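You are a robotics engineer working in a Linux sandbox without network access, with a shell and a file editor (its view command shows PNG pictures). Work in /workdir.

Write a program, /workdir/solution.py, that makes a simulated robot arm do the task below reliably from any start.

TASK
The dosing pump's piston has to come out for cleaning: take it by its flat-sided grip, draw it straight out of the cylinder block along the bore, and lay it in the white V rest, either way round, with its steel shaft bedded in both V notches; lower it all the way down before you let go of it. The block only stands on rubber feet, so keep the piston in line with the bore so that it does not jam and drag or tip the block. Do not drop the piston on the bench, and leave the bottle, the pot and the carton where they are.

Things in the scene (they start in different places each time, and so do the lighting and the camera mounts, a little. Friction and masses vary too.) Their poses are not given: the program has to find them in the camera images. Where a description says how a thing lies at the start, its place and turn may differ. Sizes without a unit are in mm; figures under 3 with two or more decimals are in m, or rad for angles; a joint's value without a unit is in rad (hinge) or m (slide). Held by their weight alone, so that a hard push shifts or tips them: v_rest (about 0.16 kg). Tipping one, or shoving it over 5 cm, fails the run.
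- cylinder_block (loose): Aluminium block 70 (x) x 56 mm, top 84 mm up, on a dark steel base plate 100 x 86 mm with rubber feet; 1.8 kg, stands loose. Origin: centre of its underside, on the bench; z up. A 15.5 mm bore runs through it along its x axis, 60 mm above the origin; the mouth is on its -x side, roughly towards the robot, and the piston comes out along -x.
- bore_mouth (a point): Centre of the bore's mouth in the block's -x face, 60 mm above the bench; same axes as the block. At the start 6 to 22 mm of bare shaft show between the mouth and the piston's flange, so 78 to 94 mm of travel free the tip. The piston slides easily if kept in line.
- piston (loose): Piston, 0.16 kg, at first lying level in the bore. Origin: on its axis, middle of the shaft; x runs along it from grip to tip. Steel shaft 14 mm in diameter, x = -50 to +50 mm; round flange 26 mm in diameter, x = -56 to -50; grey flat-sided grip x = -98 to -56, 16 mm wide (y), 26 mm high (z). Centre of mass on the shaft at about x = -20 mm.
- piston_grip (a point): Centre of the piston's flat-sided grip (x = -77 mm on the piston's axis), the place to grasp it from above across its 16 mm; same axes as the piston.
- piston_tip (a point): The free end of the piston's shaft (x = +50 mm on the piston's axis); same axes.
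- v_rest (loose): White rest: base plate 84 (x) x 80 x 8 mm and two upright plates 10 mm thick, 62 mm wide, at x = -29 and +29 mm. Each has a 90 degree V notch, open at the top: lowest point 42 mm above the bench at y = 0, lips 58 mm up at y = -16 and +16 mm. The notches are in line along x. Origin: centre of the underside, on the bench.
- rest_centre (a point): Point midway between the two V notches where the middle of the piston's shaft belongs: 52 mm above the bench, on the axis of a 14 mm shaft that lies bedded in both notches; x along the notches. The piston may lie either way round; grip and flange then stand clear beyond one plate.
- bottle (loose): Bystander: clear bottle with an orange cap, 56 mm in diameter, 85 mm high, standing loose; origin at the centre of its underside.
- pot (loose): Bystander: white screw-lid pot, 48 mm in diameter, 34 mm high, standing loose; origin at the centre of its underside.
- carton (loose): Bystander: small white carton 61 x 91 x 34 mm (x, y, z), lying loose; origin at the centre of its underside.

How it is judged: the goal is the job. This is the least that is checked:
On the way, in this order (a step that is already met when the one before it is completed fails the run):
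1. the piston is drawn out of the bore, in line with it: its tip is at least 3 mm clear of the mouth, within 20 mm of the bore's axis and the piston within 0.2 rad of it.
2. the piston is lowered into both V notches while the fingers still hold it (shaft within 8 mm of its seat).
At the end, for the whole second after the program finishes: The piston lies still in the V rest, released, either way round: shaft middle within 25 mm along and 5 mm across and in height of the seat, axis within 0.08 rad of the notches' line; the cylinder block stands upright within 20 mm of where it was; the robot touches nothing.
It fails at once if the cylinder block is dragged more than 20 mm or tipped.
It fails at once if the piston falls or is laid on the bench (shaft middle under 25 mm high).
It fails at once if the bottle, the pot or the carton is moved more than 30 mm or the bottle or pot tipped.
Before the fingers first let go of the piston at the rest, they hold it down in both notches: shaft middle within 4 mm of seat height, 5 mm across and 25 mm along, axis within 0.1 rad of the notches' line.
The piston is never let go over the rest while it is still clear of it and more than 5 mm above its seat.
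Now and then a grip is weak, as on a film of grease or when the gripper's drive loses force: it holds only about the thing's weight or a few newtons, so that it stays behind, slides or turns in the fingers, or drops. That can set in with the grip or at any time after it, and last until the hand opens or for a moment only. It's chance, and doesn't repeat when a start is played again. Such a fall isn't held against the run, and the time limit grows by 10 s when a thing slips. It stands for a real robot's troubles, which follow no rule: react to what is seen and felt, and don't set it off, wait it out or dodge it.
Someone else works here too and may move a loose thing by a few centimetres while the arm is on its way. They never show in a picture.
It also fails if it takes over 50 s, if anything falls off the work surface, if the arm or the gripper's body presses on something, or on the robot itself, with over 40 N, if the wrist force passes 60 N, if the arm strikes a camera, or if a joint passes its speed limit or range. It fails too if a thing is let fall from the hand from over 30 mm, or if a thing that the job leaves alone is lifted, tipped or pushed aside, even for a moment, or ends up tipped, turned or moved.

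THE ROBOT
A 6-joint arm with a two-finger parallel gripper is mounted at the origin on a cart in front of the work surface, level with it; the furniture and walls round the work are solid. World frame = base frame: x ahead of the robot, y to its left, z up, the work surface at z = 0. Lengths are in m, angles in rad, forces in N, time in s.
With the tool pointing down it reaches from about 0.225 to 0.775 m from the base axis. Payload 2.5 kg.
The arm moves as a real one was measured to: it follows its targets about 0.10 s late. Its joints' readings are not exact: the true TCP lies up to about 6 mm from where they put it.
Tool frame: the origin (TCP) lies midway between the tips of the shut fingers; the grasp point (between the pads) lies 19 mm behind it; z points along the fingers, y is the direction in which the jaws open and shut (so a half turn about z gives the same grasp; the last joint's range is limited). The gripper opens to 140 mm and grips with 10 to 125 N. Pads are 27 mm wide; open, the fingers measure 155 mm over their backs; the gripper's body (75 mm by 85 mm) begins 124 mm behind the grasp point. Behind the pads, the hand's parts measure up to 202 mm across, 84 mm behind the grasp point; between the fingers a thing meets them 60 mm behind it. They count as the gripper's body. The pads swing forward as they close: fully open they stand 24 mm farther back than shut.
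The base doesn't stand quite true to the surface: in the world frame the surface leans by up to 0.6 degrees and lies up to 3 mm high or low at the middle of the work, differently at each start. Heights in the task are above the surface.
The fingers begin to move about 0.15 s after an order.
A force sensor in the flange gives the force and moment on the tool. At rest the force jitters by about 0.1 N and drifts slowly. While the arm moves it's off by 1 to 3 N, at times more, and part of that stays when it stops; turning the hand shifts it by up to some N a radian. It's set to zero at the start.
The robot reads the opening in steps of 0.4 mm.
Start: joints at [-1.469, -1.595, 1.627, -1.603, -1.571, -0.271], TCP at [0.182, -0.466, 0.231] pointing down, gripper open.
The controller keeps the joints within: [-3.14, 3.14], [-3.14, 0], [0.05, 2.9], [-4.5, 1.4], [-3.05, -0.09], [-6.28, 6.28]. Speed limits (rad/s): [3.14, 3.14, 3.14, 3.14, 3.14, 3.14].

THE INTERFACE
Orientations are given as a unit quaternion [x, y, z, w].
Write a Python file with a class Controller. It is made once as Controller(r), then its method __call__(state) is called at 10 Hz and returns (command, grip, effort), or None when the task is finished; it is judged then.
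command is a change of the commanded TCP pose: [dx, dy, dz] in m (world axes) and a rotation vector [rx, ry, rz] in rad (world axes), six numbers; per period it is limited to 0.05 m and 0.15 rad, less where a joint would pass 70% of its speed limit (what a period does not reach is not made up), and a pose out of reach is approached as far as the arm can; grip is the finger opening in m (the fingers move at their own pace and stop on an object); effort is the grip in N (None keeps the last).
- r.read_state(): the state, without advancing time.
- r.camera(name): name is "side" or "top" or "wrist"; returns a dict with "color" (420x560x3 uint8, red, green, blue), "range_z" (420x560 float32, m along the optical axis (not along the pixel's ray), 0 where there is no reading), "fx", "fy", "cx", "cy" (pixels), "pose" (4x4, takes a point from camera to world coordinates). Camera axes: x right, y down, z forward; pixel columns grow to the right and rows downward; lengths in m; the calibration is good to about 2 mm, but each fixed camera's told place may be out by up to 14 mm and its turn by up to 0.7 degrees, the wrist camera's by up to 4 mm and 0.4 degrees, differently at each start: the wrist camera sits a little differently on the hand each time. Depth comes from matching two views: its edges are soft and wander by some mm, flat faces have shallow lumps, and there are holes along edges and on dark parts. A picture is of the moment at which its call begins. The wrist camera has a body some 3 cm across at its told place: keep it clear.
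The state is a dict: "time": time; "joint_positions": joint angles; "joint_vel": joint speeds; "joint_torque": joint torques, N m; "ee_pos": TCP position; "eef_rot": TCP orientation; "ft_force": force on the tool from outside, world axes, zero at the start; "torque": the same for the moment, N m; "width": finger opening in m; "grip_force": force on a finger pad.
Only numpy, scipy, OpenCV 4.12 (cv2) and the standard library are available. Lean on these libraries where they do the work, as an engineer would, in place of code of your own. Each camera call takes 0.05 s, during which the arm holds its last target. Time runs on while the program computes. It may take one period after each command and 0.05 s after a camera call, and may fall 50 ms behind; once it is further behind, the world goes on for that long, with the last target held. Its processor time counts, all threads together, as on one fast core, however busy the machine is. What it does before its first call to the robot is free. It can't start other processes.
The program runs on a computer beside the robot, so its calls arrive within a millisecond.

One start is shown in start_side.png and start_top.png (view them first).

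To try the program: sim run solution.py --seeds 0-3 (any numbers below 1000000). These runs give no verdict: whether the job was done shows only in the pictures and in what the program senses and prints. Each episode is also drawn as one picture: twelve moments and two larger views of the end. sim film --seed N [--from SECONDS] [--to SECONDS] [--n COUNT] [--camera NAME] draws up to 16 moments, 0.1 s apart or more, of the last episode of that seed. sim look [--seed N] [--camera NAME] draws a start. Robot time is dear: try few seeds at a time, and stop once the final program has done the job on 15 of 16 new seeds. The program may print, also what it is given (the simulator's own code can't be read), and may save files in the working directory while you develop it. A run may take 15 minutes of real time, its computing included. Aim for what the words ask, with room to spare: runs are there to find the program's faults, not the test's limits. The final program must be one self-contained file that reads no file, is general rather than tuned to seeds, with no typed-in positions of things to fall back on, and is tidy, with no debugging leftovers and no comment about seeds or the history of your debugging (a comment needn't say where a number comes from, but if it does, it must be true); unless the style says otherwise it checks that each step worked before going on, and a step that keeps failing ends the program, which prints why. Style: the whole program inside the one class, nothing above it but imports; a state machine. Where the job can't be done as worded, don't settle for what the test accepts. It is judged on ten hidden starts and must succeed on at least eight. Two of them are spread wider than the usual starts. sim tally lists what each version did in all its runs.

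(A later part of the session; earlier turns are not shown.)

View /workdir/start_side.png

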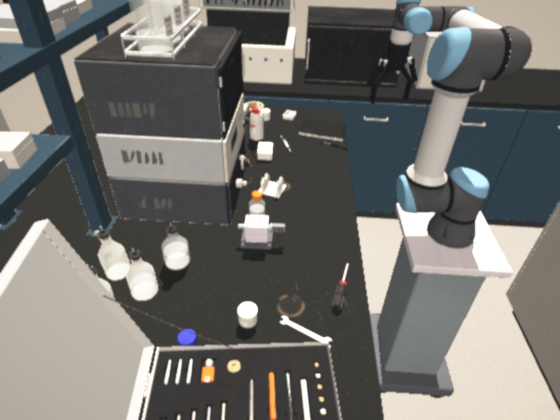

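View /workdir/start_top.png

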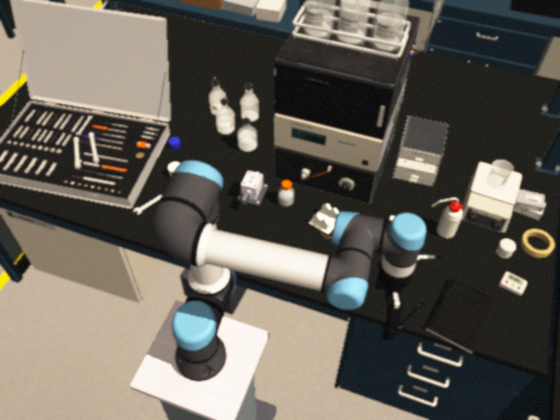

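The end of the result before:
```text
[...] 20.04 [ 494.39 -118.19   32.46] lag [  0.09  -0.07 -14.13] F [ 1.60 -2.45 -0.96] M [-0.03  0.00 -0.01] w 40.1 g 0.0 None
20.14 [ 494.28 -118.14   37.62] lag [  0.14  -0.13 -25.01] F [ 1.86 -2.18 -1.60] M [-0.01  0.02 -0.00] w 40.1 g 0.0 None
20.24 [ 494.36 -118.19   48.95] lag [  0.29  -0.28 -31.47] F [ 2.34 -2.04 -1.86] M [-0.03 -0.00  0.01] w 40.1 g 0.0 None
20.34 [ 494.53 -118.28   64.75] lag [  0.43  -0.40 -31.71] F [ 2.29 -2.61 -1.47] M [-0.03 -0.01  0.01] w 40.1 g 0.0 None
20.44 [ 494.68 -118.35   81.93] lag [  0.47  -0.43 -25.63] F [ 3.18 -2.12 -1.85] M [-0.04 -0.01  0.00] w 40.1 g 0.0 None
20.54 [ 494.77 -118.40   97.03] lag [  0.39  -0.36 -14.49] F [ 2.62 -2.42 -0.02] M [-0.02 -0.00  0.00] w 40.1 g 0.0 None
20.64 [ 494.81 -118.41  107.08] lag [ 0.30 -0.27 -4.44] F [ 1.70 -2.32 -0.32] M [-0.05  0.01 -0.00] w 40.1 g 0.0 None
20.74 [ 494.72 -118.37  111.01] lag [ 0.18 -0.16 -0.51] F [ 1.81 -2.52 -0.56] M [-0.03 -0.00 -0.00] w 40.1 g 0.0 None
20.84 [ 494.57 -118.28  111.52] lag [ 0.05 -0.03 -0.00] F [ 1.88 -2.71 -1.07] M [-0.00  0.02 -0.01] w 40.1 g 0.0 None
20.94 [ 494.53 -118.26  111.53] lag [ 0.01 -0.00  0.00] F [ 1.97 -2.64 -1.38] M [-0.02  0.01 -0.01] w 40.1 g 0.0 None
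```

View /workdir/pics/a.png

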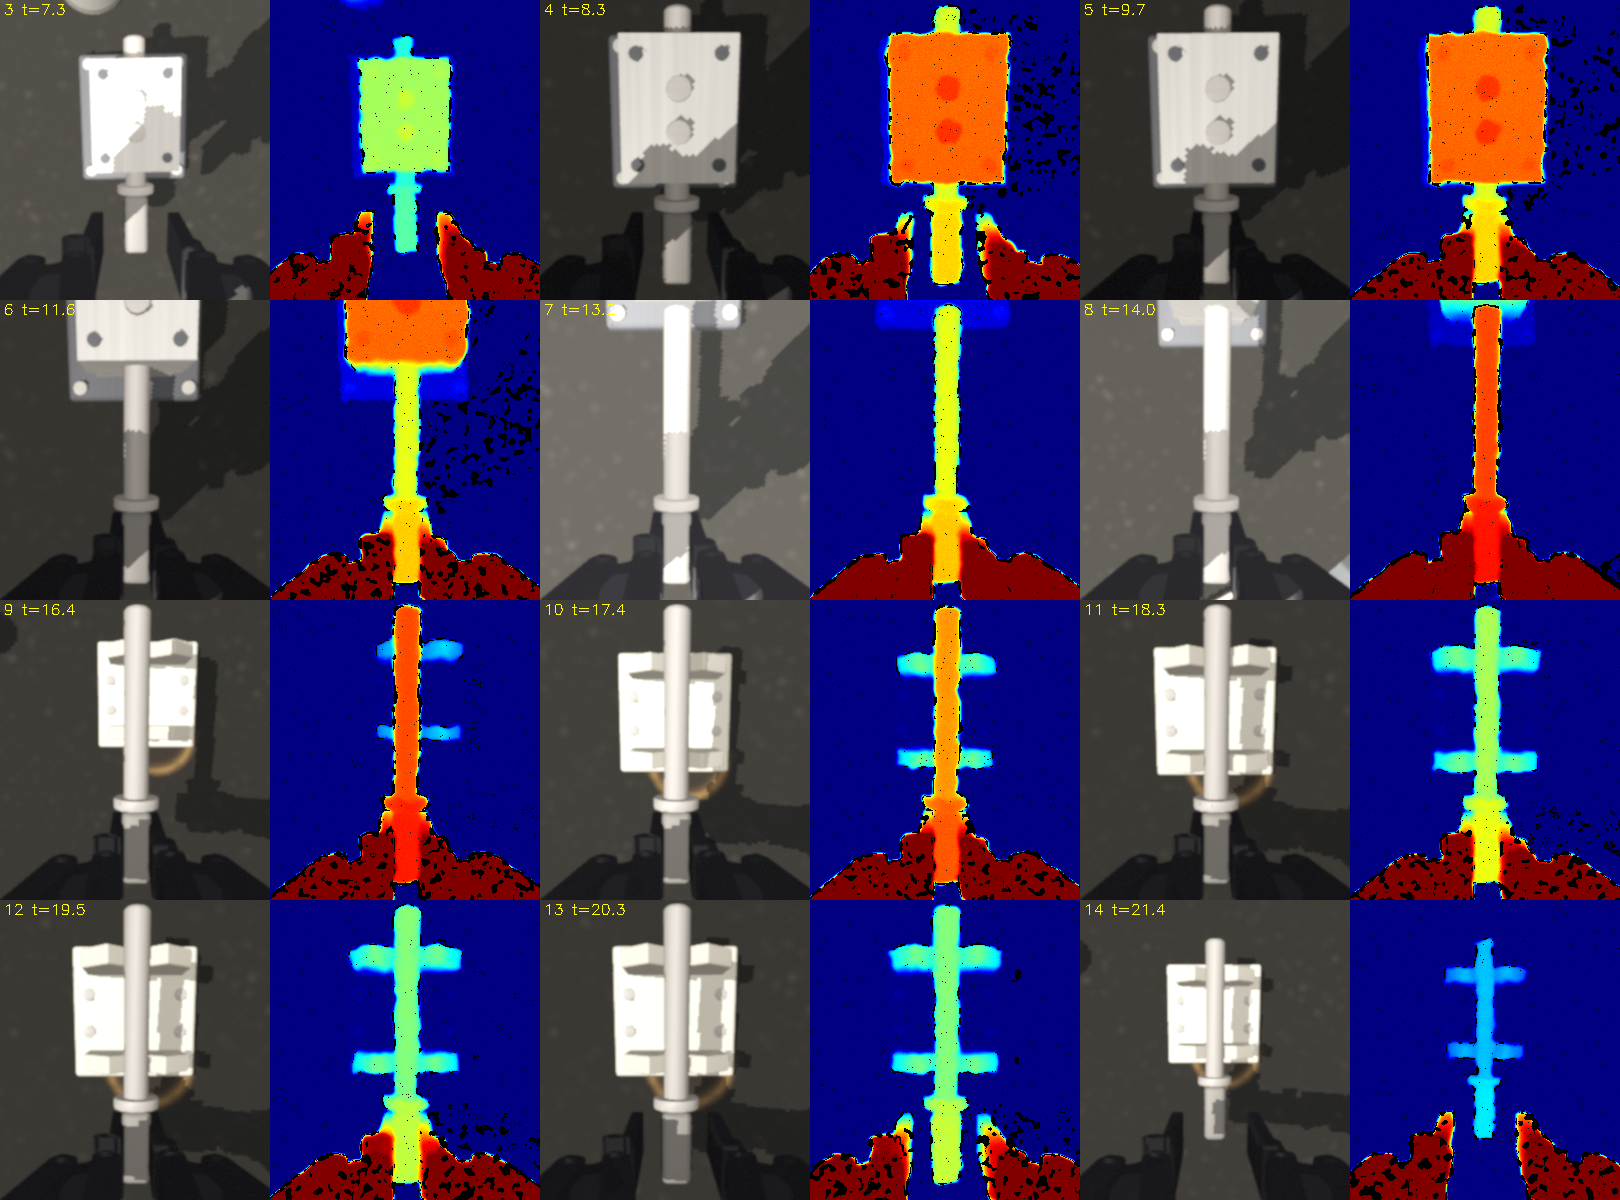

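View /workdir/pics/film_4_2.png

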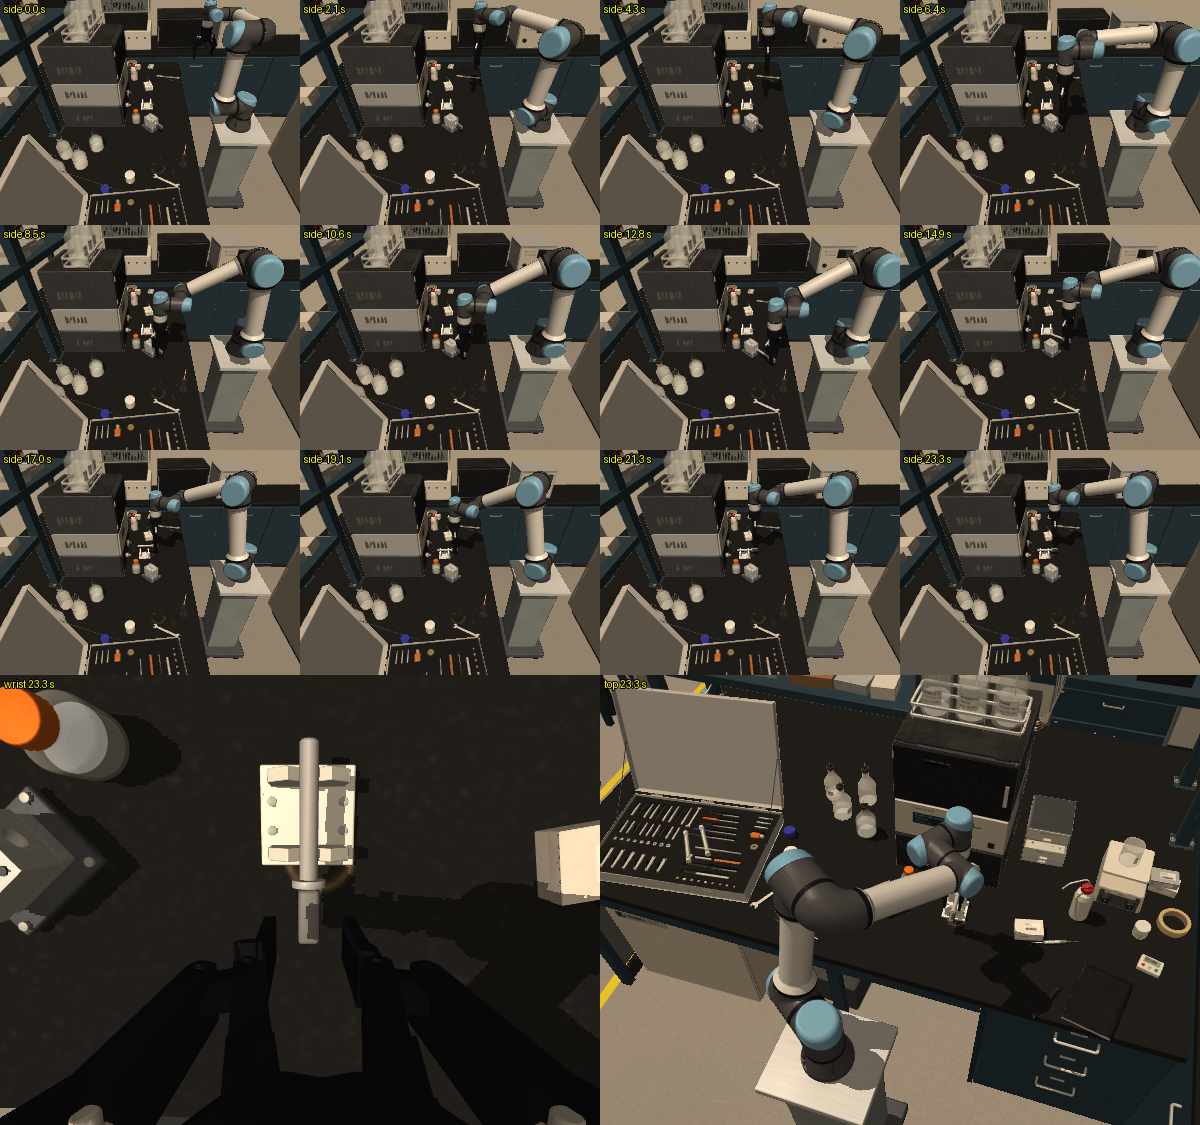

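```bash
cd /workdir; cat > solution.py <<'E'
from collections import Counter
from types import SimpleNamespace

import cv2
import numpy as np
from numpy.linalg import inv, norm
from scipy import ndimage, optimize
from scipy.spatial.transform import Rotation


class Controller:
    """Draws the pump's piston out of its block and lays it in the V rest.

    A state machine: each state is a generator method that yields one arm
    command per period and returns the name of the next state.

    Poses are 4x4 matrices, lengths are in m. The hand is described by the
    "jaw" frame: origin at the grasp point, z up the fingers, y across the
    jaws and x towards the wrist camera, which so looks down on a held shaft.
    """

    # Things, each in its own frame.
    BLOCK_HALF, BLOCK_TOP, BORE_HEIGHT = (0.035, 0.028), 0.084, 0.060
    REST_HALF, REST_BASE, PLATE_X, SEAT_HEIGHT = (0.042, 0.040), 0.008, 0.029, 0.052
    GRIP_X, TIP_X, SHAFT_RADIUS, PISTON_WEIGHT = -0.077, 0.050, 0.007, 1.6

    # Hand.
    PAD_DEPTH = 0.019       # from the grasp point to the fingertips
    SENSOR_ARM = 0.26       # from the grasp point to the force sensor
    JAW_IN_TOOL = np.array([[1, 0, 0, 0], [0, -1, 0, 0], [0, 0, -1, -PAD_DEPTH], [0, 0, 0, 1.0]])
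    OPEN, FIRM, LIGHT = 0.042, 70.0, 10.0

    # Plan.
    CLEAR_HEIGHT = 0.105    # whatever travels stays above this: over block and bottle
    SEAT_BIAS = 0.003       # lay the piston this much deeper, for its weight is towards the grip
    SWEEP = ((0.46, -0.22), (0.48, 0.18), (0.52, -0.02), (0.36, 0.25), (0.34, -0.25))
    SWEEP_HEIGHT = 0.29
    MAX_VISITS = 6

    def __init__(self, r):
        self.r = r
        self.state = None
        self.target = None                  # commanded jaw pose
        self.opening, self.effort = self.OPEN, self.FIRM
        self.eye_shift = np.zeros(3)        # correction of the wrist camera's place, jaw axes
        self.tare = np.zeros((2, 3))
        self.block = self.rest = self.piston = None
        self.held = None                    # the piston's pose in the jaw frame
        self.in_bore = True
        self.obstacles = np.zeros((0, 3))
        self.phase, self.trouble = "calibrate", ""
        self.machine = self.run()

    def __call__(self, state):
        self.state = state
        command = next(self.machine, None)
        return None if command is None else (command, self.opening, self.effort)

    def run(self):
        self.target = self.jaw(self.state)
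        visits = Counter()
        while self.phase not in ("done", "failed"):
            visits[self.phase] += 1
            if visits[self.phase] > self.MAX_VISITS:
                self.phase = self.because(f"'{self.phase}' keeps failing: {self.trouble}", "failed")
            else:
                self.phase = yield from getattr(self, self.phase)()
        print("The piston lies in the rest." if self.phase == "done" else f"Gave up: {self.trouble}.")

    def because(self, trouble, phase):
        """Reports what went wrong and names the state that deals with it."""
        self.trouble = trouble
        print(f"{self.state['time']:.1f} s, {self.phase}: {trouble}")
        return phase

    # ------------------------------------------------------------------ states

    def calibrate(self):
        """Finds the fingertips in the wrist picture, to correct the camera's told place."""
        room = self.cloud(self.r.camera("top"))[0][::5]
        beside_arm = np.abs(room @ np.cross(self.target[:3, 3], [0, 0, 1])) > 0.3 * norm(self.target[:2, 3])
        self.obstacles = room[beside_arm & (room[:, 2] > 0.15)]
        yield from self.wait(7)
        offset = self.find_fingers(self.look())
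        if offset is None:
            yield from self.move(self.target @ self.pose(x=0.02, y=0.02))
            return self.because("the fingertips are not clear in the picture", "calibrate")
        self.eye_shift -= offset
        return "survey"

    def survey(self):
        """Sweeps the bench within reach until block and rest have been seen."""
        yield from self.rise()
        for x, y in self.SWEEP:
            yield from self.move(self.pose(x, y, self.SWEEP_HEIGHT), 0.45)
            view = self.look()
            self.note_obstacles(view)
            if self.rest is None:
                self.rest = self.find_rest(view)
            if self.block is None:
                self.block = self.find_block(view)
                self.piston = None if self.block is None else self.find_piston_in_bore(view)
                if self.piston is None:
                    self.block = None
            if self.block is not None and self.rest is not None:
                return "approach"
        return self.because(f"cannot find the {'rest' if self.rest is None else 'block with its piston'}", "failed")

    def approach(self):
        """Brings the open fingers round the grip, looking again at each stop."""
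        self.opening, self.effort = self.OPEN, self.FIRM
        yield from self.rise()
        yield from self.move(self.lifted(self.grasp_pose(), self.CLEAR_HEIGHT + self.PAD_DEPTH))
        for at_grip in (False, True):
            if not self.relocate_piston():
                if self.in_bore:
                    self.block = None
                return self.because("the piston is not where it was", "survey" if self.in_bore else "search")
            goal = self.grasp_pose()
            if norm((goal - self.target)[:2, 3]) > 0.005:
                if at_grip:
                    return self.because("the piston has been moved", "approach")
                yield from self.move(self.lifted(goal, self.target[2, 3]))
                self.relocate_piston()
                goal = self.grasp_pose()
            self.zero_force()
            if not (yield from self.move(goal, 0.15, stop=self.bumped)):
                return self.because("the fingers met something on the way down", "approach")
        return "grasp"

    def grasp(self):
        self.zero_force()
        self.opening = 0.0
        yield from self.wait(5)
        self.held = self.find_held(self.look())
        if self.held is None:
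            yield from self.let_go()
            return self.because("the fingers did not close on the grip", "approach")
        return "draw" if self.in_bore else "carry"

    def draw(self):
        """Pulls along the bore, giving way to sideways forces, until the tip is well clear."""
        out = -self.block[:3, 0]
        goal = self.shifted(self.target, out * (self.engaged() + 0.025))
        pulled = yield from self.move(goal, 0.07, stop=lambda: self.jammed() or self.slipped(), give=self.follow_bore)
        if pulled and not self.slipped(now=True):
            self.in_bore = False
            return "carry"
        trouble = "the piston jams" if self.jammed() else "the piston slips"
        yield from self.wait(3)
        view = self.look()
        held = self.find_held(view)
        self.held = self.held if held is None else held
        if held is not None and self.engaged() < 0.003 or self.find_piston_in_bore(view) is None:
            self.in_bore = False
            return self.because(trouble, "recover")
        if held is not None and self.engaged() < 0.035:
            # Far enough back in for the bore alone to carry it.
            yield from self.move(self.shifted(self.target, out * (self.engaged() - 0.035)), 0.05,
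                                 stop=self.jammed, give=self.follow_bore)
        yield from self.let_go()
        self.relocate_piston()
        return self.because(trouble, "approach")

    def carry(self):
        """Takes the piston to above the rest and finds the rest afresh."""
        self.rest = self.better_way_round(self.rest)
        if not (yield from self.move(self.lifted(self.target, self.carry_height()), 0.15, 0, self.slipped)):
            return self.because("the piston slips", "recover")
        above = self.lifted(self.rest @ self.pose(self.GRIP_X), self.carry_height())
        if not (yield from self.move(above, 0.3, stop=self.slipped)) or self.slipped(now=True):
            return self.because("the piston slips", "recover")
        if not self.relocate_rest(self.look()):
            return self.because("the rest is not where it was", "failed")
        if self.better_way_round(self.rest) is not self.rest:
            return self.because("there is more room the other way round", "carry")
        return "lower" if abs(self.slope(self.held)) < 0.15 else "level"

    def lower(self):
        """Lines the shaft up with the notches and brings it down to just above them."""
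        for gap, speed in ((0.025, 0.15), (0.004, 0.08)):
            if not (yield from self.move(self.seat_pose(gap), speed, stop=self.slipped)):
                return self.because("the piston slips", "recover")
            view = self.look()
            if not self.still_held(view):
                return self.because("the piston slips", "recover")
            if not self.relocate_rest(view) or norm((self.seat_pose(gap) - self.target)[:2, 3]) > 0.005:
                return self.because("the rest has been moved", "carry")
        return "bed"

    def bed(self):
        """Feels the shaft down into both notches and checks that it lies in them."""
        self.zero_force()
        seat = self.seat_pose(0.0)
        up = self.rest[:3, 2]
        pressed = 0
        for _ in range(30):
            force = self.force()
            pressed += force[2] > 2.5
            if pressed >= 3 or (self.target - seat)[:3, 3] @ up < -0.0025:
                break
            down = 0.0005 if force[2] < 1.0 else 0.00006 * (3.5 - force[2])
            yield self.step(self.shifted(self.target, -down * up + 0.00006 * force[1] * self.target[:3, 1]))
        yield from self.wait(2)
        view = self.look()
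        held = self.find_held(view)
        self.relocate_rest(view)
        if held is None:
            return self.because("the piston has left the fingers", "recover")
        self.held = held
        if not self.seated(view.jaw @ held):
            return self.because("the shaft is not down in both notches", "recover")
        return "release"

    def release(self):
        yield from self.let_go()
        yield from self.rise()
        view = self.look()
        self.relocate_rest(view)
        self.piston = self.find_loose_piston(view)
        if self.piston is None:
            return self.because("the piston is not to be seen in the rest", "search")
        return "done" if self.seated(self.piston) else self.because("the piston lies badly", "approach")

    def recover(self):
        """After a slip: finds out how the piston sits in the fingers, if it still does."""
        yield from self.wait(4)
        self.held = self.find_held(self.look())
        if self.held is None:
            return self.because("the piston has dropped", "search")
        return "failed"

    def search(self):
        """Looks for a fallen piston from above, first where the hand is and then round about."""
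        self.opening, self.held = self.OPEN, None
        yield from self.rise()
        x, y = self.at(self.target, [0.03, 0, 0])[:2]
        for dx, dy in ((-0.04, 0), (-0.14, 0), (0, 0.2), (0, -0.2)):
            yield from self.move(self.pose(np.clip(x + dx, 0.3, 0.55), y + dy, 0.22))
            view = self.look()
            self.relocate_rest(view)
            self.piston = self.find_loose_piston(view)
            if self.piston is not None:
                return "approach"
        return self.because("cannot find the piston", "failed")

    # ---------------------------------------------------------------- planning

    def grasp_pose(self):
        """Jaw pose on the grip: square to the bore, or else upright with the fingertips off the bench."""
        grip = self.at(self.piston, [self.GRIP_X, 0, 0])
        if self.in_bore:
            along, _, height = self.local(self.block, grip)
            return self.block @ self.pose(along, 0, height)
        foot = self.standing(self.bench, *grip[:2], np.arctan2(self.piston[1, 0], self.piston[0, 0]))
        return foot @ self.pose(z=max(self.local(foot, grip)[2], self.PAD_DEPTH + 0.004))

    def seat_pose(self, gap):
        """Jaw pose that holds the piston `gap` above its seat."""
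        return self.rest @ self.pose(self.SEAT_BIAS, 0, self.SEAT_HEIGHT + gap) @ inv(self.held)

    def carry_height(self):
        return self.CLEAR_HEIGHT + max(self.PAD_DEPTH, self.SHAFT_RADIUS - self.at(self.held, [self.TIP_X, 0, 0])[2])

    def engaged(self):
        """Length of the held shaft that is still inside the bore."""
        tip = self.at(self.jaw(self.state) @ self.held, [self.TIP_X, 0, 0])
        return self.local(self.block, tip)[0] + self.BLOCK_HALF[0]

    def seated(self, piston):
        relative = inv(self.rest) @ piston
        x, y, z = relative[:3, 3]
        print('seat', np.round([x*1e3, y*1e3, z*1e3], 1), relative[1:3, 0].round(3))
        inwards = x * np.sign(relative[0, 0])
        return (-0.008 < inwards < 0.018 and abs(y) < 0.004 and abs(z - self.SEAT_HEIGHT) < 0.003
                and norm(relative[1:3, 0]) < 0.05)

    def better_way_round(self, rest):
        """The rest's frame, turned half round if the hand is hemmed in at this end but not at the other."""
        def blocked(frame):
            x, y, z = self.local(frame @ self.pose(self.GRIP_X), self.obstacles).T
            fingers = (np.abs(x) < 0.03) & (np.abs(y) < np.interp(z, (0.05, 0.14), (0.036, 0.085))) & (z > 0.025)
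            wrist = (np.hypot(x, y) < 0.10) & (z > 0.2)
            return np.count_nonzero(fingers | wrist) > 10

        turned = rest @ self.pose(yaw=np.pi)
        return turned if blocked(rest) and not blocked(turned) else rest

    # ---------------------------------------------------------- motion and feel

    def step(self, jaw):
        """The command that takes the arm's target to the given jaw pose."""
        old, new = self.target @ inv(self.JAW_IN_TOOL), jaw @ inv(self.JAW_IN_TOOL)
        self.target = jaw
        return np.r_[(new - old)[:3, 3], Rotation.from_matrix(new[:3, :3] @ old[:3, :3].T).as_rotvec()]

    @staticmethod
    def wait(periods):
        for _ in range(periods):
            yield np.zeros(6)

    def move(self, goal, speed=0.4, settle=3, stop=None, give=None):
        """Moves smoothly in a straight line. False if `stop` cut it short; `give` bends the path."""
        start, shift = self.target, np.zeros(3)
        path = (goal - start)[:3, 3]
        turn = Rotation.from_matrix(goal[:3, :3] @ start[:3, :3].T).as_rotvec()
        periods = int(np.ceil(5 * np.pi * max(norm(path) / speed, norm(turn) / 1.1, 0.1)))
        for share in (1 - np.cos(np.linspace(0, np.pi, periods + 1)[1:])) / 2:
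            if give:
                shift = np.clip(shift + give(), -0.003, 0.003)
            jaw = self.shifted(start, share * path + shift)
            jaw[:3, :3] = Rotation.from_rotvec(share * turn).as_matrix() @ start[:3, :3]
            yield self.step(jaw)
            if stop and stop():
                yield self.step(self.shifted(self.target, np.clip((self.jaw(self.state) - self.target)[:3, 3], -0.02, 0.02)))
                return False
        yield from self.wait(settle)
        if settle and norm((self.jaw(self.state) - self.target)[:3, 3]) > 0.003:
            # The arm's own limits have trimmed some commands: carry on from where it is.
            yield from self.wait(2)
            self.target = self.jaw(self.state)
        return True

    def rise(self):
        height = self.CLEAR_HEIGHT + self.PAD_DEPTH
        if self.target[2, 3] < height - 0.005:
            yield from self.move(self.lifted(self.target, height), 0.2, settle=2)

    def let_go(self):
        self.opening, self.held = self.OPEN, None
        yield from self.wait(5)

    def zero_force(self):
        self.tare = np.array([self.state["ft_force"], self.state["torque"]])

    def force(self):
        """Force on the hand in jaw axes; the sideways part from the moment, which is steadier."""
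        force, moment = (np.array([self.state["ft_force"], self.state["torque"]]) - self.tare) @ self.target[:3, :3]
        return np.array([force[0], moment[0] / self.SENSOR_ARM, force[2]])

    def bumped(self):
        return norm(self.force()) > 9.0

    def jammed(self):
        return norm(self.force()[:2]) > 8.0

    def follow_bore(self):
        """One period's sidestep away from the bore's wall."""
        _, side, up = self.force() + [0, 0, self.PISTON_WEIGHT]
        return self.target[:3, 1:3] @ [0.00008 * (side - np.clip(side, -0.3, 0.3)), 0.00005 * (up - np.clip(up, -0.8, 0.8))]

    def slipped(self, now=False):
        """Checks the piston's place in the fingers, by camera every few periods."""
        if self.state["width"] < 0.008:
            return True
        if not now and self.state["time"] < self.looked + 0.3:
            return False
        return not self.still_held(self.look())

    def still_held(self, view):
        held = self.find_held(view)
        if held is None:
            return False
        change = inv(self.held) @ held
        print('   held %.2f'%self.state['time'], (held[[0,2], 3]*1e3).round(1), round(self.slope(held),3), round(self.state['grip_force'],1))
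        return norm(self.at(change, [self.GRIP_X, 0, 0]) - [self.GRIP_X, 0, 0]) < 0.005 and abs(self.slope(change)) < 0.08

    # -------------------------------------------------------------- perception

    @staticmethod
    def cloud(cam):
        """World points of a picture, and the pixels they come from."""
        rows, cols = np.nonzero(cam["range_z"])
        z = cam["range_z"][rows, cols]
        points = np.c_[(cols - cam["cx"]) / cam["fx"] * z, (rows - cam["cy"]) / cam["fy"] * z, z]
        return points @ cam["pose"][:3, :3].T + cam["pose"][:3, 3], (rows, cols)

    def look(self):
        """A wrist picture with its points and their heights above the bench."""
        state = self.r.read_state()
        cam = dict(self.r.camera("wrist"))
        jaw = self.jaw(state)
        cam["pose"] = self.shifted(cam["pose"], jaw[:3, :3] @ self.eye_shift)
        points, pixels = self.cloud(cam)
        low = points[::31][np.abs(points[::31, 2]) < 0.025]
        basis = np.c_[low[:, :2], np.ones(len(low))]
        plane = np.array([0, 0, np.median(low[:, 2]) if len(low) else 0])
        for tolerance in (0.008, 0.004, 0.002, 0.002):
            on = np.abs(basis @ plane - low[:, 2]) < tolerance
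            if on.sum() > 100:
                plane = np.linalg.lstsq(basis[on], low[on, 2], rcond=None)[0]
        self.bench, self.looked = plane, state["time"]
        return SimpleNamespace(cam=cam, jaw=jaw, width=state["width"], points=points, pixels=pixels,
                               height=points @ np.r_[-plane[:2], 1] - plane[2],
                               gray=cv2.cvtColor(cam["color"], cv2.COLOR_RGB2GRAY).astype(np.float32))

    def note_obstacles(self, view):
        standing = view.points[(view.height > 0.025) & (view.height < 0.15)]
        self.obstacles = np.vstack([self.obstacles, standing[::3]])

    def find_fingers(self, view):
        """How far from their true place the camera sees the fingertips."""
        half = view.width / 2
        z = 0.024 * (view.width / 0.14) ** 1.5 - self.PAD_DEPTH
        edges = []
        for side in (-1, 1):
            edges.append(((0.011, side * half, z), (-0.011, side * half, z), (0, side, 0)))
            edges.append(((0.0135, side * (half + 0.0015), z), (0.0135, side * (half + 0.006), z), (-1, 0, 0)))
        offset, share = self.fit_edges(view, lambda p: view.jaw @ self.pose(*p), (0, 0), edges, (12, 5, 3), 2.5)
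        return np.r_[offset, 0] if share > 0.6 else None

    def find_block(self, view):
        """The block, by its rectangular top; its x axis points away from the robot."""
        level = np.abs(view.height - self.BLOCK_TOP - 0.002) < 0.008
        pixels = tuple(p[level] for p in view.pixels)
        mask = np.zeros(view.gray.shape, np.uint8)
        mask[pixels] = 1
        mask = cv2.morphologyEx(cv2.morphologyEx(mask, cv2.MORPH_CLOSE, np.ones((3, 3))), cv2.MORPH_OPEN, np.ones((5, 5)))
        labels = cv2.connectedComponents(mask)[1][pixels]
        for label in np.flatnonzero(np.bincount(labels)[1:] > 500) + 1:
            top = view.points[level][labels == label, :2]
            centre, sides, degrees = cv2.minAreaRect(top.astype(np.float32))
            if np.abs(np.sort(sides)[::-1] - 2 * np.array(self.BLOCK_HALF)).max() > 0.009:
                continue
            yaw = np.radians(degrees) + np.pi / 2 * (sides[1] > sides[0])
            yaw -= np.pi * (np.cos(yaw) < 0)
            guess = (*(centre + self.BLOCK_TOP * self.bench[:2]), yaw)
            return self.fit_outline(view, guess, self.BLOCK_HALF, self.BLOCK_TOP, (3, 3))
        return None

    def find_rest(self, view, near=None):
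        """The rest, by matching two upright plates on a bright base in plan view."""
        cell = 0.003
        bright = view.gray[view.pixels] > 1.4 * np.median(view.gray[::4, ::4])
        inside = True if near is None else norm(view.points[:, :2] - near[:2, 3], axis=1) < 0.13
        plates = view.points[inside & (view.height > 0.028) & (view.height < 0.062), :2]
        base = view.points[inside & bright & (view.height > 0.004) & (view.height < 0.015), :2]
        if min(len(plates), len(base)) < 50:
            return None
        corner = base.min(0) - 0.03
        size = ((base.max(0) + 0.03 - corner) / cell).astype(int)
        plates, base = ((np.histogram2d(*p.T, size, np.c_[corner, corner + size * cell])[0] > 0).astype(np.float32)
                        for p in (plates, base))
        gx, gy = np.mgrid[-16:17, -16:17] * cell
        best = (0.0,)
        for yaw in np.linspace(-np.pi / 2, np.pi / 2, 30, endpoint=False):
            x, y = gx * np.cos(yaw) + gy * np.sin(yaw), np.abs(gy * np.cos(yaw) - gx * np.sin(yaw))
            parts = [(plates, (np.abs(x - side * self.PLATE_X) < 0.006) & (y < 0.031)) for side in (-1, 1)]
            parts.append((base, (np.abs(x) < 0.02) & (y < self.REST_HALF[1])))
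            score = np.prod([cv2.filter2D(seen, -1, (part / part.sum()).astype(np.float32), borderType=cv2.BORDER_CONSTANT)
                             for seen, part in parts], axis=0)
            peak = np.unravel_index(score.argmax(), score.shape)
            best = max(best, (score[peak], *(corner + (np.array(peak) + 0.5) * cell), yaw))
        if best[0] < 0.08:
            return None
        return self.fit_outline(view, best[1:], self.REST_HALF, self.REST_BASE, (9, 5, 3))

    def relocate_rest(self, view):
        """Updates the rest's pose, keeping the chosen way round."""
        rest = self.find_rest(view, self.rest)
        if rest is not None:
            self.rest = rest if rest[:3, 0] @ self.rest[:3, 0] > 0 else rest @ self.pose(yaw=np.pi)
        return rest is not None

    def relocate_piston(self):
        view = self.look()
        if self.in_bore:
            block = self.find_block(view)
            if block is None:
                return False
            self.block = block
        piston = self.find_piston_in_bore(view) if self.in_bore else self.find_loose_piston(view)
        if piston is not None:
            self.piston = piston
        return piston is not None

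    def fit_outline(self, view, guess, half, height, reaches):
        """Refines (x, y, yaw) of a standing thing on the outline of a bright level rectangle."""
        (x, y), edges = half, []
        for side in (-1, 1):
            edges.append(((-0.85 * x, side * y, height), (0.85 * x, side * y, height), (0, side, 0)))
            edges.append(((side * x, -0.85 * y, height), (side * x, 0.85 * y, height), (side, 0, 0)))
        fitted, share = self.fit_edges(view, lambda p: self.standing(self.bench, *p), guess, edges, reaches, 4.0)
        print('   outline', np.round(guess, 4), fitted.round(4), share)
        return self.standing(self.bench, *fitted) if share > 0.35 else None

    def fit_edges(self, view, frame_of, guess, edges, reaches, contrast):
        """Fits a pose so that model edges fall on the colour picture's, which are sharper than the depth's.

        An edge is (start, end, direction of its dark side); `reaches` are the search distances in
        pixels, one per pass. Returns the parameters and the share of the edges that was found.
        """
        start, end, dark = (np.repeat(part, 16, axis=0) for part in zip(*edges))
        model = start + np.tile(np.linspace(0, 1, 16), len(edges))[:, None] * (end - start)
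        cam = view.cam

        def project(params, points):
            p = self.local(cam["pose"], self.at(frame_of(params), points))
            return p[:, :2] / p[:, 2:] * [cam["fx"], cam["fy"]] + [cam["cx"], cam["cy"]]

        params = np.array(guess, float)
        for reach in reaches:
            pixels = project(params, model)
            normal = (project(params, end) - project(params, start))[:, ::-1] * [1, -1]
            normal *= np.sign(((project(params, model + 0.001 * dark) - pixels) * normal).sum(1))[:, None]
            normal /= norm(normal, axis=1, keepdims=True)
            offsets = np.arange(-reach - 1, reach + 1.1, 0.25)
            probes = (pixels[:, None] + offsets[:, None] * normal[:, None]).astype(np.float32)
            shades = cv2.remap(view.gray, probes, None, cv2.INTER_LINEAR, borderMode=cv2.BORDER_REPLICATE)
            fall = -4 * ndimage.gaussian_filter1d(shades, 3, axis=1, order=1, mode="nearest")
            found = offsets[fall.argmax(1)]
            good = (fall.max(1) > contrast) & (np.abs(found) <= reach)
            if good.sum() < 12:
                return params, 0.0
            seen = pixels + found[:, None] * normal
            fit = optimize.least_squares(lambda p: ((project(p, model) - seen) * normal).sum(1)[good], params,
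                                         loss="cauchy", f_scale=0.7, x_scale=0.001, max_nfev=10)
            params = fit.x
        return params, np.count_nonzero(np.abs(fit.fun) < 1.2) / len(model)

    def unexplained(self, view, chosen):
        """Those of the chosen points that are neither bench, block nor rest."""
        points = view.points[chosen & (view.height > 0.006)]
        x, y, z = np.abs(self.local(self.block, points)).T
        known = (x < 0.039) & (y < 0.033) & (z < 0.093) | (x < 0.054) & (y < 0.047) & (z < 0.021)
        if self.rest is not None:
            x, y, z = np.abs(self.local(self.rest, points)).T
            plates = (np.abs(x - self.PLATE_X) < 0.011) & (y < 0.037) & (z < np.where(y < 0.008, 0.050, 0.061))
            known |= plates | (x < 0.046) & (y < 0.044) & (z < 0.014)
        return points[~known]

    def find_held(self, view):
        """The piston's pose in the jaw frame. Between the pads it can only slide and pitch."""
        if not 0.008 < view.width < 0.031:
            return None
        across = view.points @ view.jaw[:3, 1] - view.jaw[:3, 3] @ view.jaw[:3, 1]
        points = self.local(view.jaw, self.unexplained(view, np.abs(across) < 0.003))
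        points = points[(norm(points, axis=1) < 0.17) & (points[:, 2] < 0.04)]
        return self.fit_piston(points, np.arange(-0.3, 1.9, 0.04), 0.02, view.width < 0.02)[0]

    def find_piston_in_bore(self, view):
        across = view.points @ self.block[:3, 1] - self.block[:3, 3] @ self.block[:3, 1]
        points = self.local(self.block, self.unexplained(view, np.abs(across) < 0.003))
        points = points[(points[:, 0] < 0) & (points[:, 0] > -0.19) & (np.abs(points[:, 2] - 0.065) < 0.016)]
        if len(points) < 20:
            return None
        grip = self.pose(np.percentile(points[:, 0], 2) + 0.021, 0, self.BORE_HEIGHT)
        piston = self.fit_piston(self.local(grip, points), np.arange(-0.08, 0.05, 0.02), 0.008, True)[0]
        if piston is None or self.at(grip @ piston, [self.TIP_X, 0, 0])[0] < -self.BLOCK_HALF[0]:
            return None
        return self.block @ grip @ piston

    def find_loose_piston(self, view):
        """The piston lying anywhere below the hand: a long narrow blob with the right profile."""
        points = self.unexplained(view, (view.height < 0.11) & (view.points[:, 2] < view.jaw[2, 3] - self.PAD_DEPTH - 0.008))
        if len(points) < 100:
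            return None
        cells = tuple(((points[:, :2] - points[:, :2].min(0)) / 0.003).astype(int).T)
        plan = np.zeros((cells[0].max() + 1, cells[1].max() + 1), bool)
        plan[cells] = True
        labels = ndimage.label(plan, np.ones((3, 3)))[0][cells]
        best, best_share = None, 0.6
        for label in np.flatnonzero(np.bincount(labels) > 150):
            blob = points[labels == label]
            dx, dy, x, y = cv2.fitLine(blob[:, :2].astype(np.float32), cv2.DIST_L2, 0, 1e-4, 1e-4).ravel()
            for yaw in (np.arctan2(dy, dx), np.arctan2(-dy, -dx)):
                frame = self.standing(self.bench, x, y, yaw)
                p = self.local(frame, blob)
                ridge = p[np.abs(p[:, 1]) < 0.003]
                if len(ridge) < 30 or not 0.115 < np.ptp(p[:, 0]) < 0.17 or np.std(p[:, 1]) > 0.011:
                    continue
                tail = ridge[:, 0].min()
                grip = self.pose(tail + 0.021, 0, np.median(ridge[ridge[:, 0] < tail + 0.042, 2]) - 0.01)
                for upright in (True, False):
                    piston, share = self.fit_piston(self.local(grip, ridge), np.arange(-0.6, 0.61, 0.04), 0.008, upright)
                    print('   loose', np.round([x, y, yaw], 3), upright, share)
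                    if share > best_share and (grip @ piston)[2, 3] > 0.006:
                        best, best_share = frame @ grip @ piston, share
        return best

    def fit_piston(self, points, pitches, slack, upright):
        """Fits the piston's side profile to points in the xz plane, its grip within `slack` of the origin.

        `upright` tells whether the grip's long side is in that plane. Returns the pose, or None, and
        the share of the points that it explains.
        """
        points = np.unique(np.round(points[:, ::2] / 0.001), axis=0) * 0.001
        if len(points) < 15:
            return None, 0.0
        boxes = ((0.0, 0.021, 0.013 if upright else 0.008), (0.024, 0.003, 0.013), (0.077, 0.050, self.SHAFT_RADIUS))

        def distance(pitch, along, up, p):
            x = np.cos(pitch) * p[:, 0] - np.sin(pitch) * p[:, 1] - along
            z = np.sin(pitch) * p[:, 0] + np.cos(pitch) * p[:, 1] - up
            outside = [np.maximum(np.abs(x - centre) - length, z - top) for centre, length, top in boxes]
            return np.where(z > -0.013, np.minimum.reduce(outside), 1.0)

        shifts = np.arange(-slack, slack + 0.001, 0.004)
        trials = np.array(np.meshgrid(pitches, shifts, shifts), np.float32).reshape(3, -1)
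        sample = points[::len(points) // 60 + 1].astype(np.float32)
        cost = np.minimum(np.abs(distance(*trials[..., None], sample)), 0.005).sum(1)
        fit = optimize.least_squares(lambda p: distance(*p, points), trials[:, cost.argmin()].astype(float),
                                     loss="cauchy", f_scale=0.001, x_scale=(0.01, 0.001, 0.001), max_nfev=15)
        matched = np.abs(fit.fun) < 0.002
        if matched.sum() < 15:
            return None, 0.0
        pitch, along, up = fit.x
        return self.pose(pitch=pitch) @ self.pose(along - self.GRIP_X, 0, up), matched.mean()

    # ---------------------------------------------------------------- geometry

    def jaw(self, state):
        tool = self.pose(*state["ee_pos"])
        tool[:3, :3] = Rotation.from_quat(state["eef_rot"]).as_matrix()
        return tool @ self.JAW_IN_TOOL

    @staticmethod
    def pose(x=0.0, y=0.0, z=0.0, yaw=0.0, pitch=0.0):
        """A positive pitch dips the x axis."""
        frame = np.eye(4)
        frame[:3, :3] = Rotation.from_euler("ZY", [yaw, pitch]).as_matrix()
        frame[:3, 3] = x, y, z
        return frame

    @classmethod
    def standing(cls, plane, x, y, yaw):
        """The frame of a thing that stands on the bench plane z = a x + b y + c."""
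        frame = cls.pose(x, y, plane @ [x, y, 1])
        frame[:3, :3] = Rotation.from_rotvec([plane[1], -plane[0], 0]).as_matrix()
        return frame @ cls.pose(yaw=yaw)

    @classmethod
    def lifted(cls, frame, height):
        return cls.shifted(frame, [0, 0, height - frame[2, 3]])

    @staticmethod
    def shifted(frame, offset):
        frame = np.array(frame)
        frame[:3, 3] += offset
        return frame

    @staticmethod
    def slope(frame):
        return np.arctan2(-frame[2, 0], frame[0, 0])

    @staticmethod
    def at(frame, points):
        return np.asarray(points) @ frame[:3, :3].T + frame[:3, 3]

    @staticmethod
    def local(frame, points):
        return (points - frame[:3, 3]) @ frame[:3, :3]
E
cat > dev/off.py <<'E'
import sys,pickle,time,numpy as np
sys.path.insert(0,'/workdir')
from solution import Controller
np.set_printoptions(precision=4,suppress=True,linewidth=170)
class R:
    def read_state(s): return s.cur[0]
    def camera(s,n): return s.cur[1]
def load(f):
    sh,log=pickle.load(open(f,'rb')); r=R(); c=Controller(r)
    def view(i):
        r.cur=sh[i]; c.state=sh[i][0]; return c.look()
    return sh,log,c,view
def T(f,*a):
    t=time.process_time(); o=f(*a); return o,int((time.process_time()-t)*1e3)
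def d(p): return None if p is None else (np.round(p[:3,3]*1e3,1),'pitch %.3f yaw %.3f'%(-np.arcsin(p[2,0]),np.arctan2(p[1,0],p[0,0])))
E
cat > dev/t1.py <<'E'
from off import *
for f in sys.argv[1:]:
    sh,log,c,view=load(f)
    o=c.find_fingers(view(0)); print(o); c.eye_shift-=o
    c.rest,t=T(c.find_rest,view(1)); print('rest',t)
    for i in range(2,15):
        v,t=T(view,i); print(i,'look',t)
        if i<6:
            c.block,t=T(c.find_block,v); p,t2=T(c.find_piston_in_bore,v); print('  bore',d(np.linalg.inv(c.block)@p),t,t2)
        if i>=9: print('  rest',T(c.relocate_rest,v))
        if 5<=i<13: p,t=T(c.find_held,v); print('  held',d(p),t)
        if i==12: c.seated(v.jaw@p)
        if i==14: p,t=T(c.find_loose_piston,v); print(c.seated(p),t)
E
OMP_NUM_THREADS=1 python3 dev/t1.py data/r2259*.pkl
```

```text
[-0.0031 -0.0015  0.    ]
   outline [ 0.5969 -0.1916  0.1047] [ 0.5961 -0.1921  0.0795] 0.828125
rest 1828
2 look 40
   outline [ 0.5585  0.031  -0.782 ] [ 0.5586  0.0298 -0.7859] 0.78125
  bore (array([ 4. ,  0. , 58.4]), 'pitch 0.007 yaw 0.000') 17 7
3 look 79
   outline [ 0.5577  0.0306 -0.7768] [ 0.5579  0.0308 -0.7695] 0.59375
  bore (array([ 3.6,  0. , 60. ]), 'pitch 0.000 yaw 0.000') 21 7
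4 look 61
   outline [ 0.5576  0.0308 -0.7714] [ 0.5576  0.0306 -0.7713] 0.734375
  bore (array([ 1.9,  0. , 58.9]), 'pitch 0.003 yaw 0.000') 28 13
5 look 63
   outline [ 0.5577  0.0305 -0.7731] [ 0.5573  0.0304 -0.7703] 0.8125
  bore (array([ 1.7,  0. , 59. ]), 'pitch -0.000 yaw -0.000') 34 10
  held (array([75.7,  0. , -3. ]), 'pitch -0.002 yaw 0.000') 23
6 look 22
  held (array([75.8,  0. , -3.6]), 'pitch 0.005 yaw 0.000') 25
7 look 19
  held (array([76. ,  0. , -3.5]), 'pitch 0.004 yaw 0.000') 27
8 look 260
  held (array([76. ,  0. , -3.5]), 'pitch 0.001 yaw 0.000') 34
9 look 73
   outline [ 0.6138 -0.2032  0.1047] [ 0.6125 -0.2021  0.0793] 0.8125
  rest (True, 339)
  held (array([75.8,  0. , -3.5]), 'pitch 0.004 yaw 0.000') 25
10 look 21
   outline [ 0.6119 -0.2025  0.1047] [ 0.6122 -0.2025  0.0772] 0.890625
  rest (True, 336)
  held (array([75.9,  0. , -3.6]), 'pitch 0.004 yaw 0.000') 23
11 look 20
   outline [ 0.6103 -0.2021  0.1047] [ 0.6122 -0.2026  0.0771] 0.84375
  rest (True, 363)
  held (array([75.9,  0. , -3.5]), 'pitch 0.002 yaw 0.000') 25
12 look 23
   outline [ 0.6138 -0.203   0.1047] [ 0.6122 -0.2026  0.0777] 0.828125
  rest (True, 359)
  held (array([76.3,  0. , -3.1]), 'pitch -0.003 yaw 0.000') 28
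seat [ 2.3 -0.1 51.5] [-0.     0.003]
13 look 24
   outline [ 0.6133 -0.2048  0.1047] [ 0.6123 -0.2026  0.0779] 0.84375
  rest (True, 420)
14 look 30
   outline [ 0.6134 -0.2017  0.1047] [ 0.6124 -0.2025  0.0756] 0.90625
  rest (True, 437)
Traceback (most recent call last):
  File "/workdir/dev/t1.py", line 13, in <module>
    if i==14: p,t=T(c.find_loose_piston,v); print(c.seated(p),t)
                                                  ~~~~~~~~^^^
  File "/workdir/solution.py", line 271, in seated
    relative = inv(self.rest) @ piston
               ~~~~~~~~~~~~~~~^~~~~~~~
ValueError: matmul: Input operand 1 does not have enough dimensions (has 0, gufunc core with signature (n?,k),(k,m?)->(n?,m?) requires 1)
```

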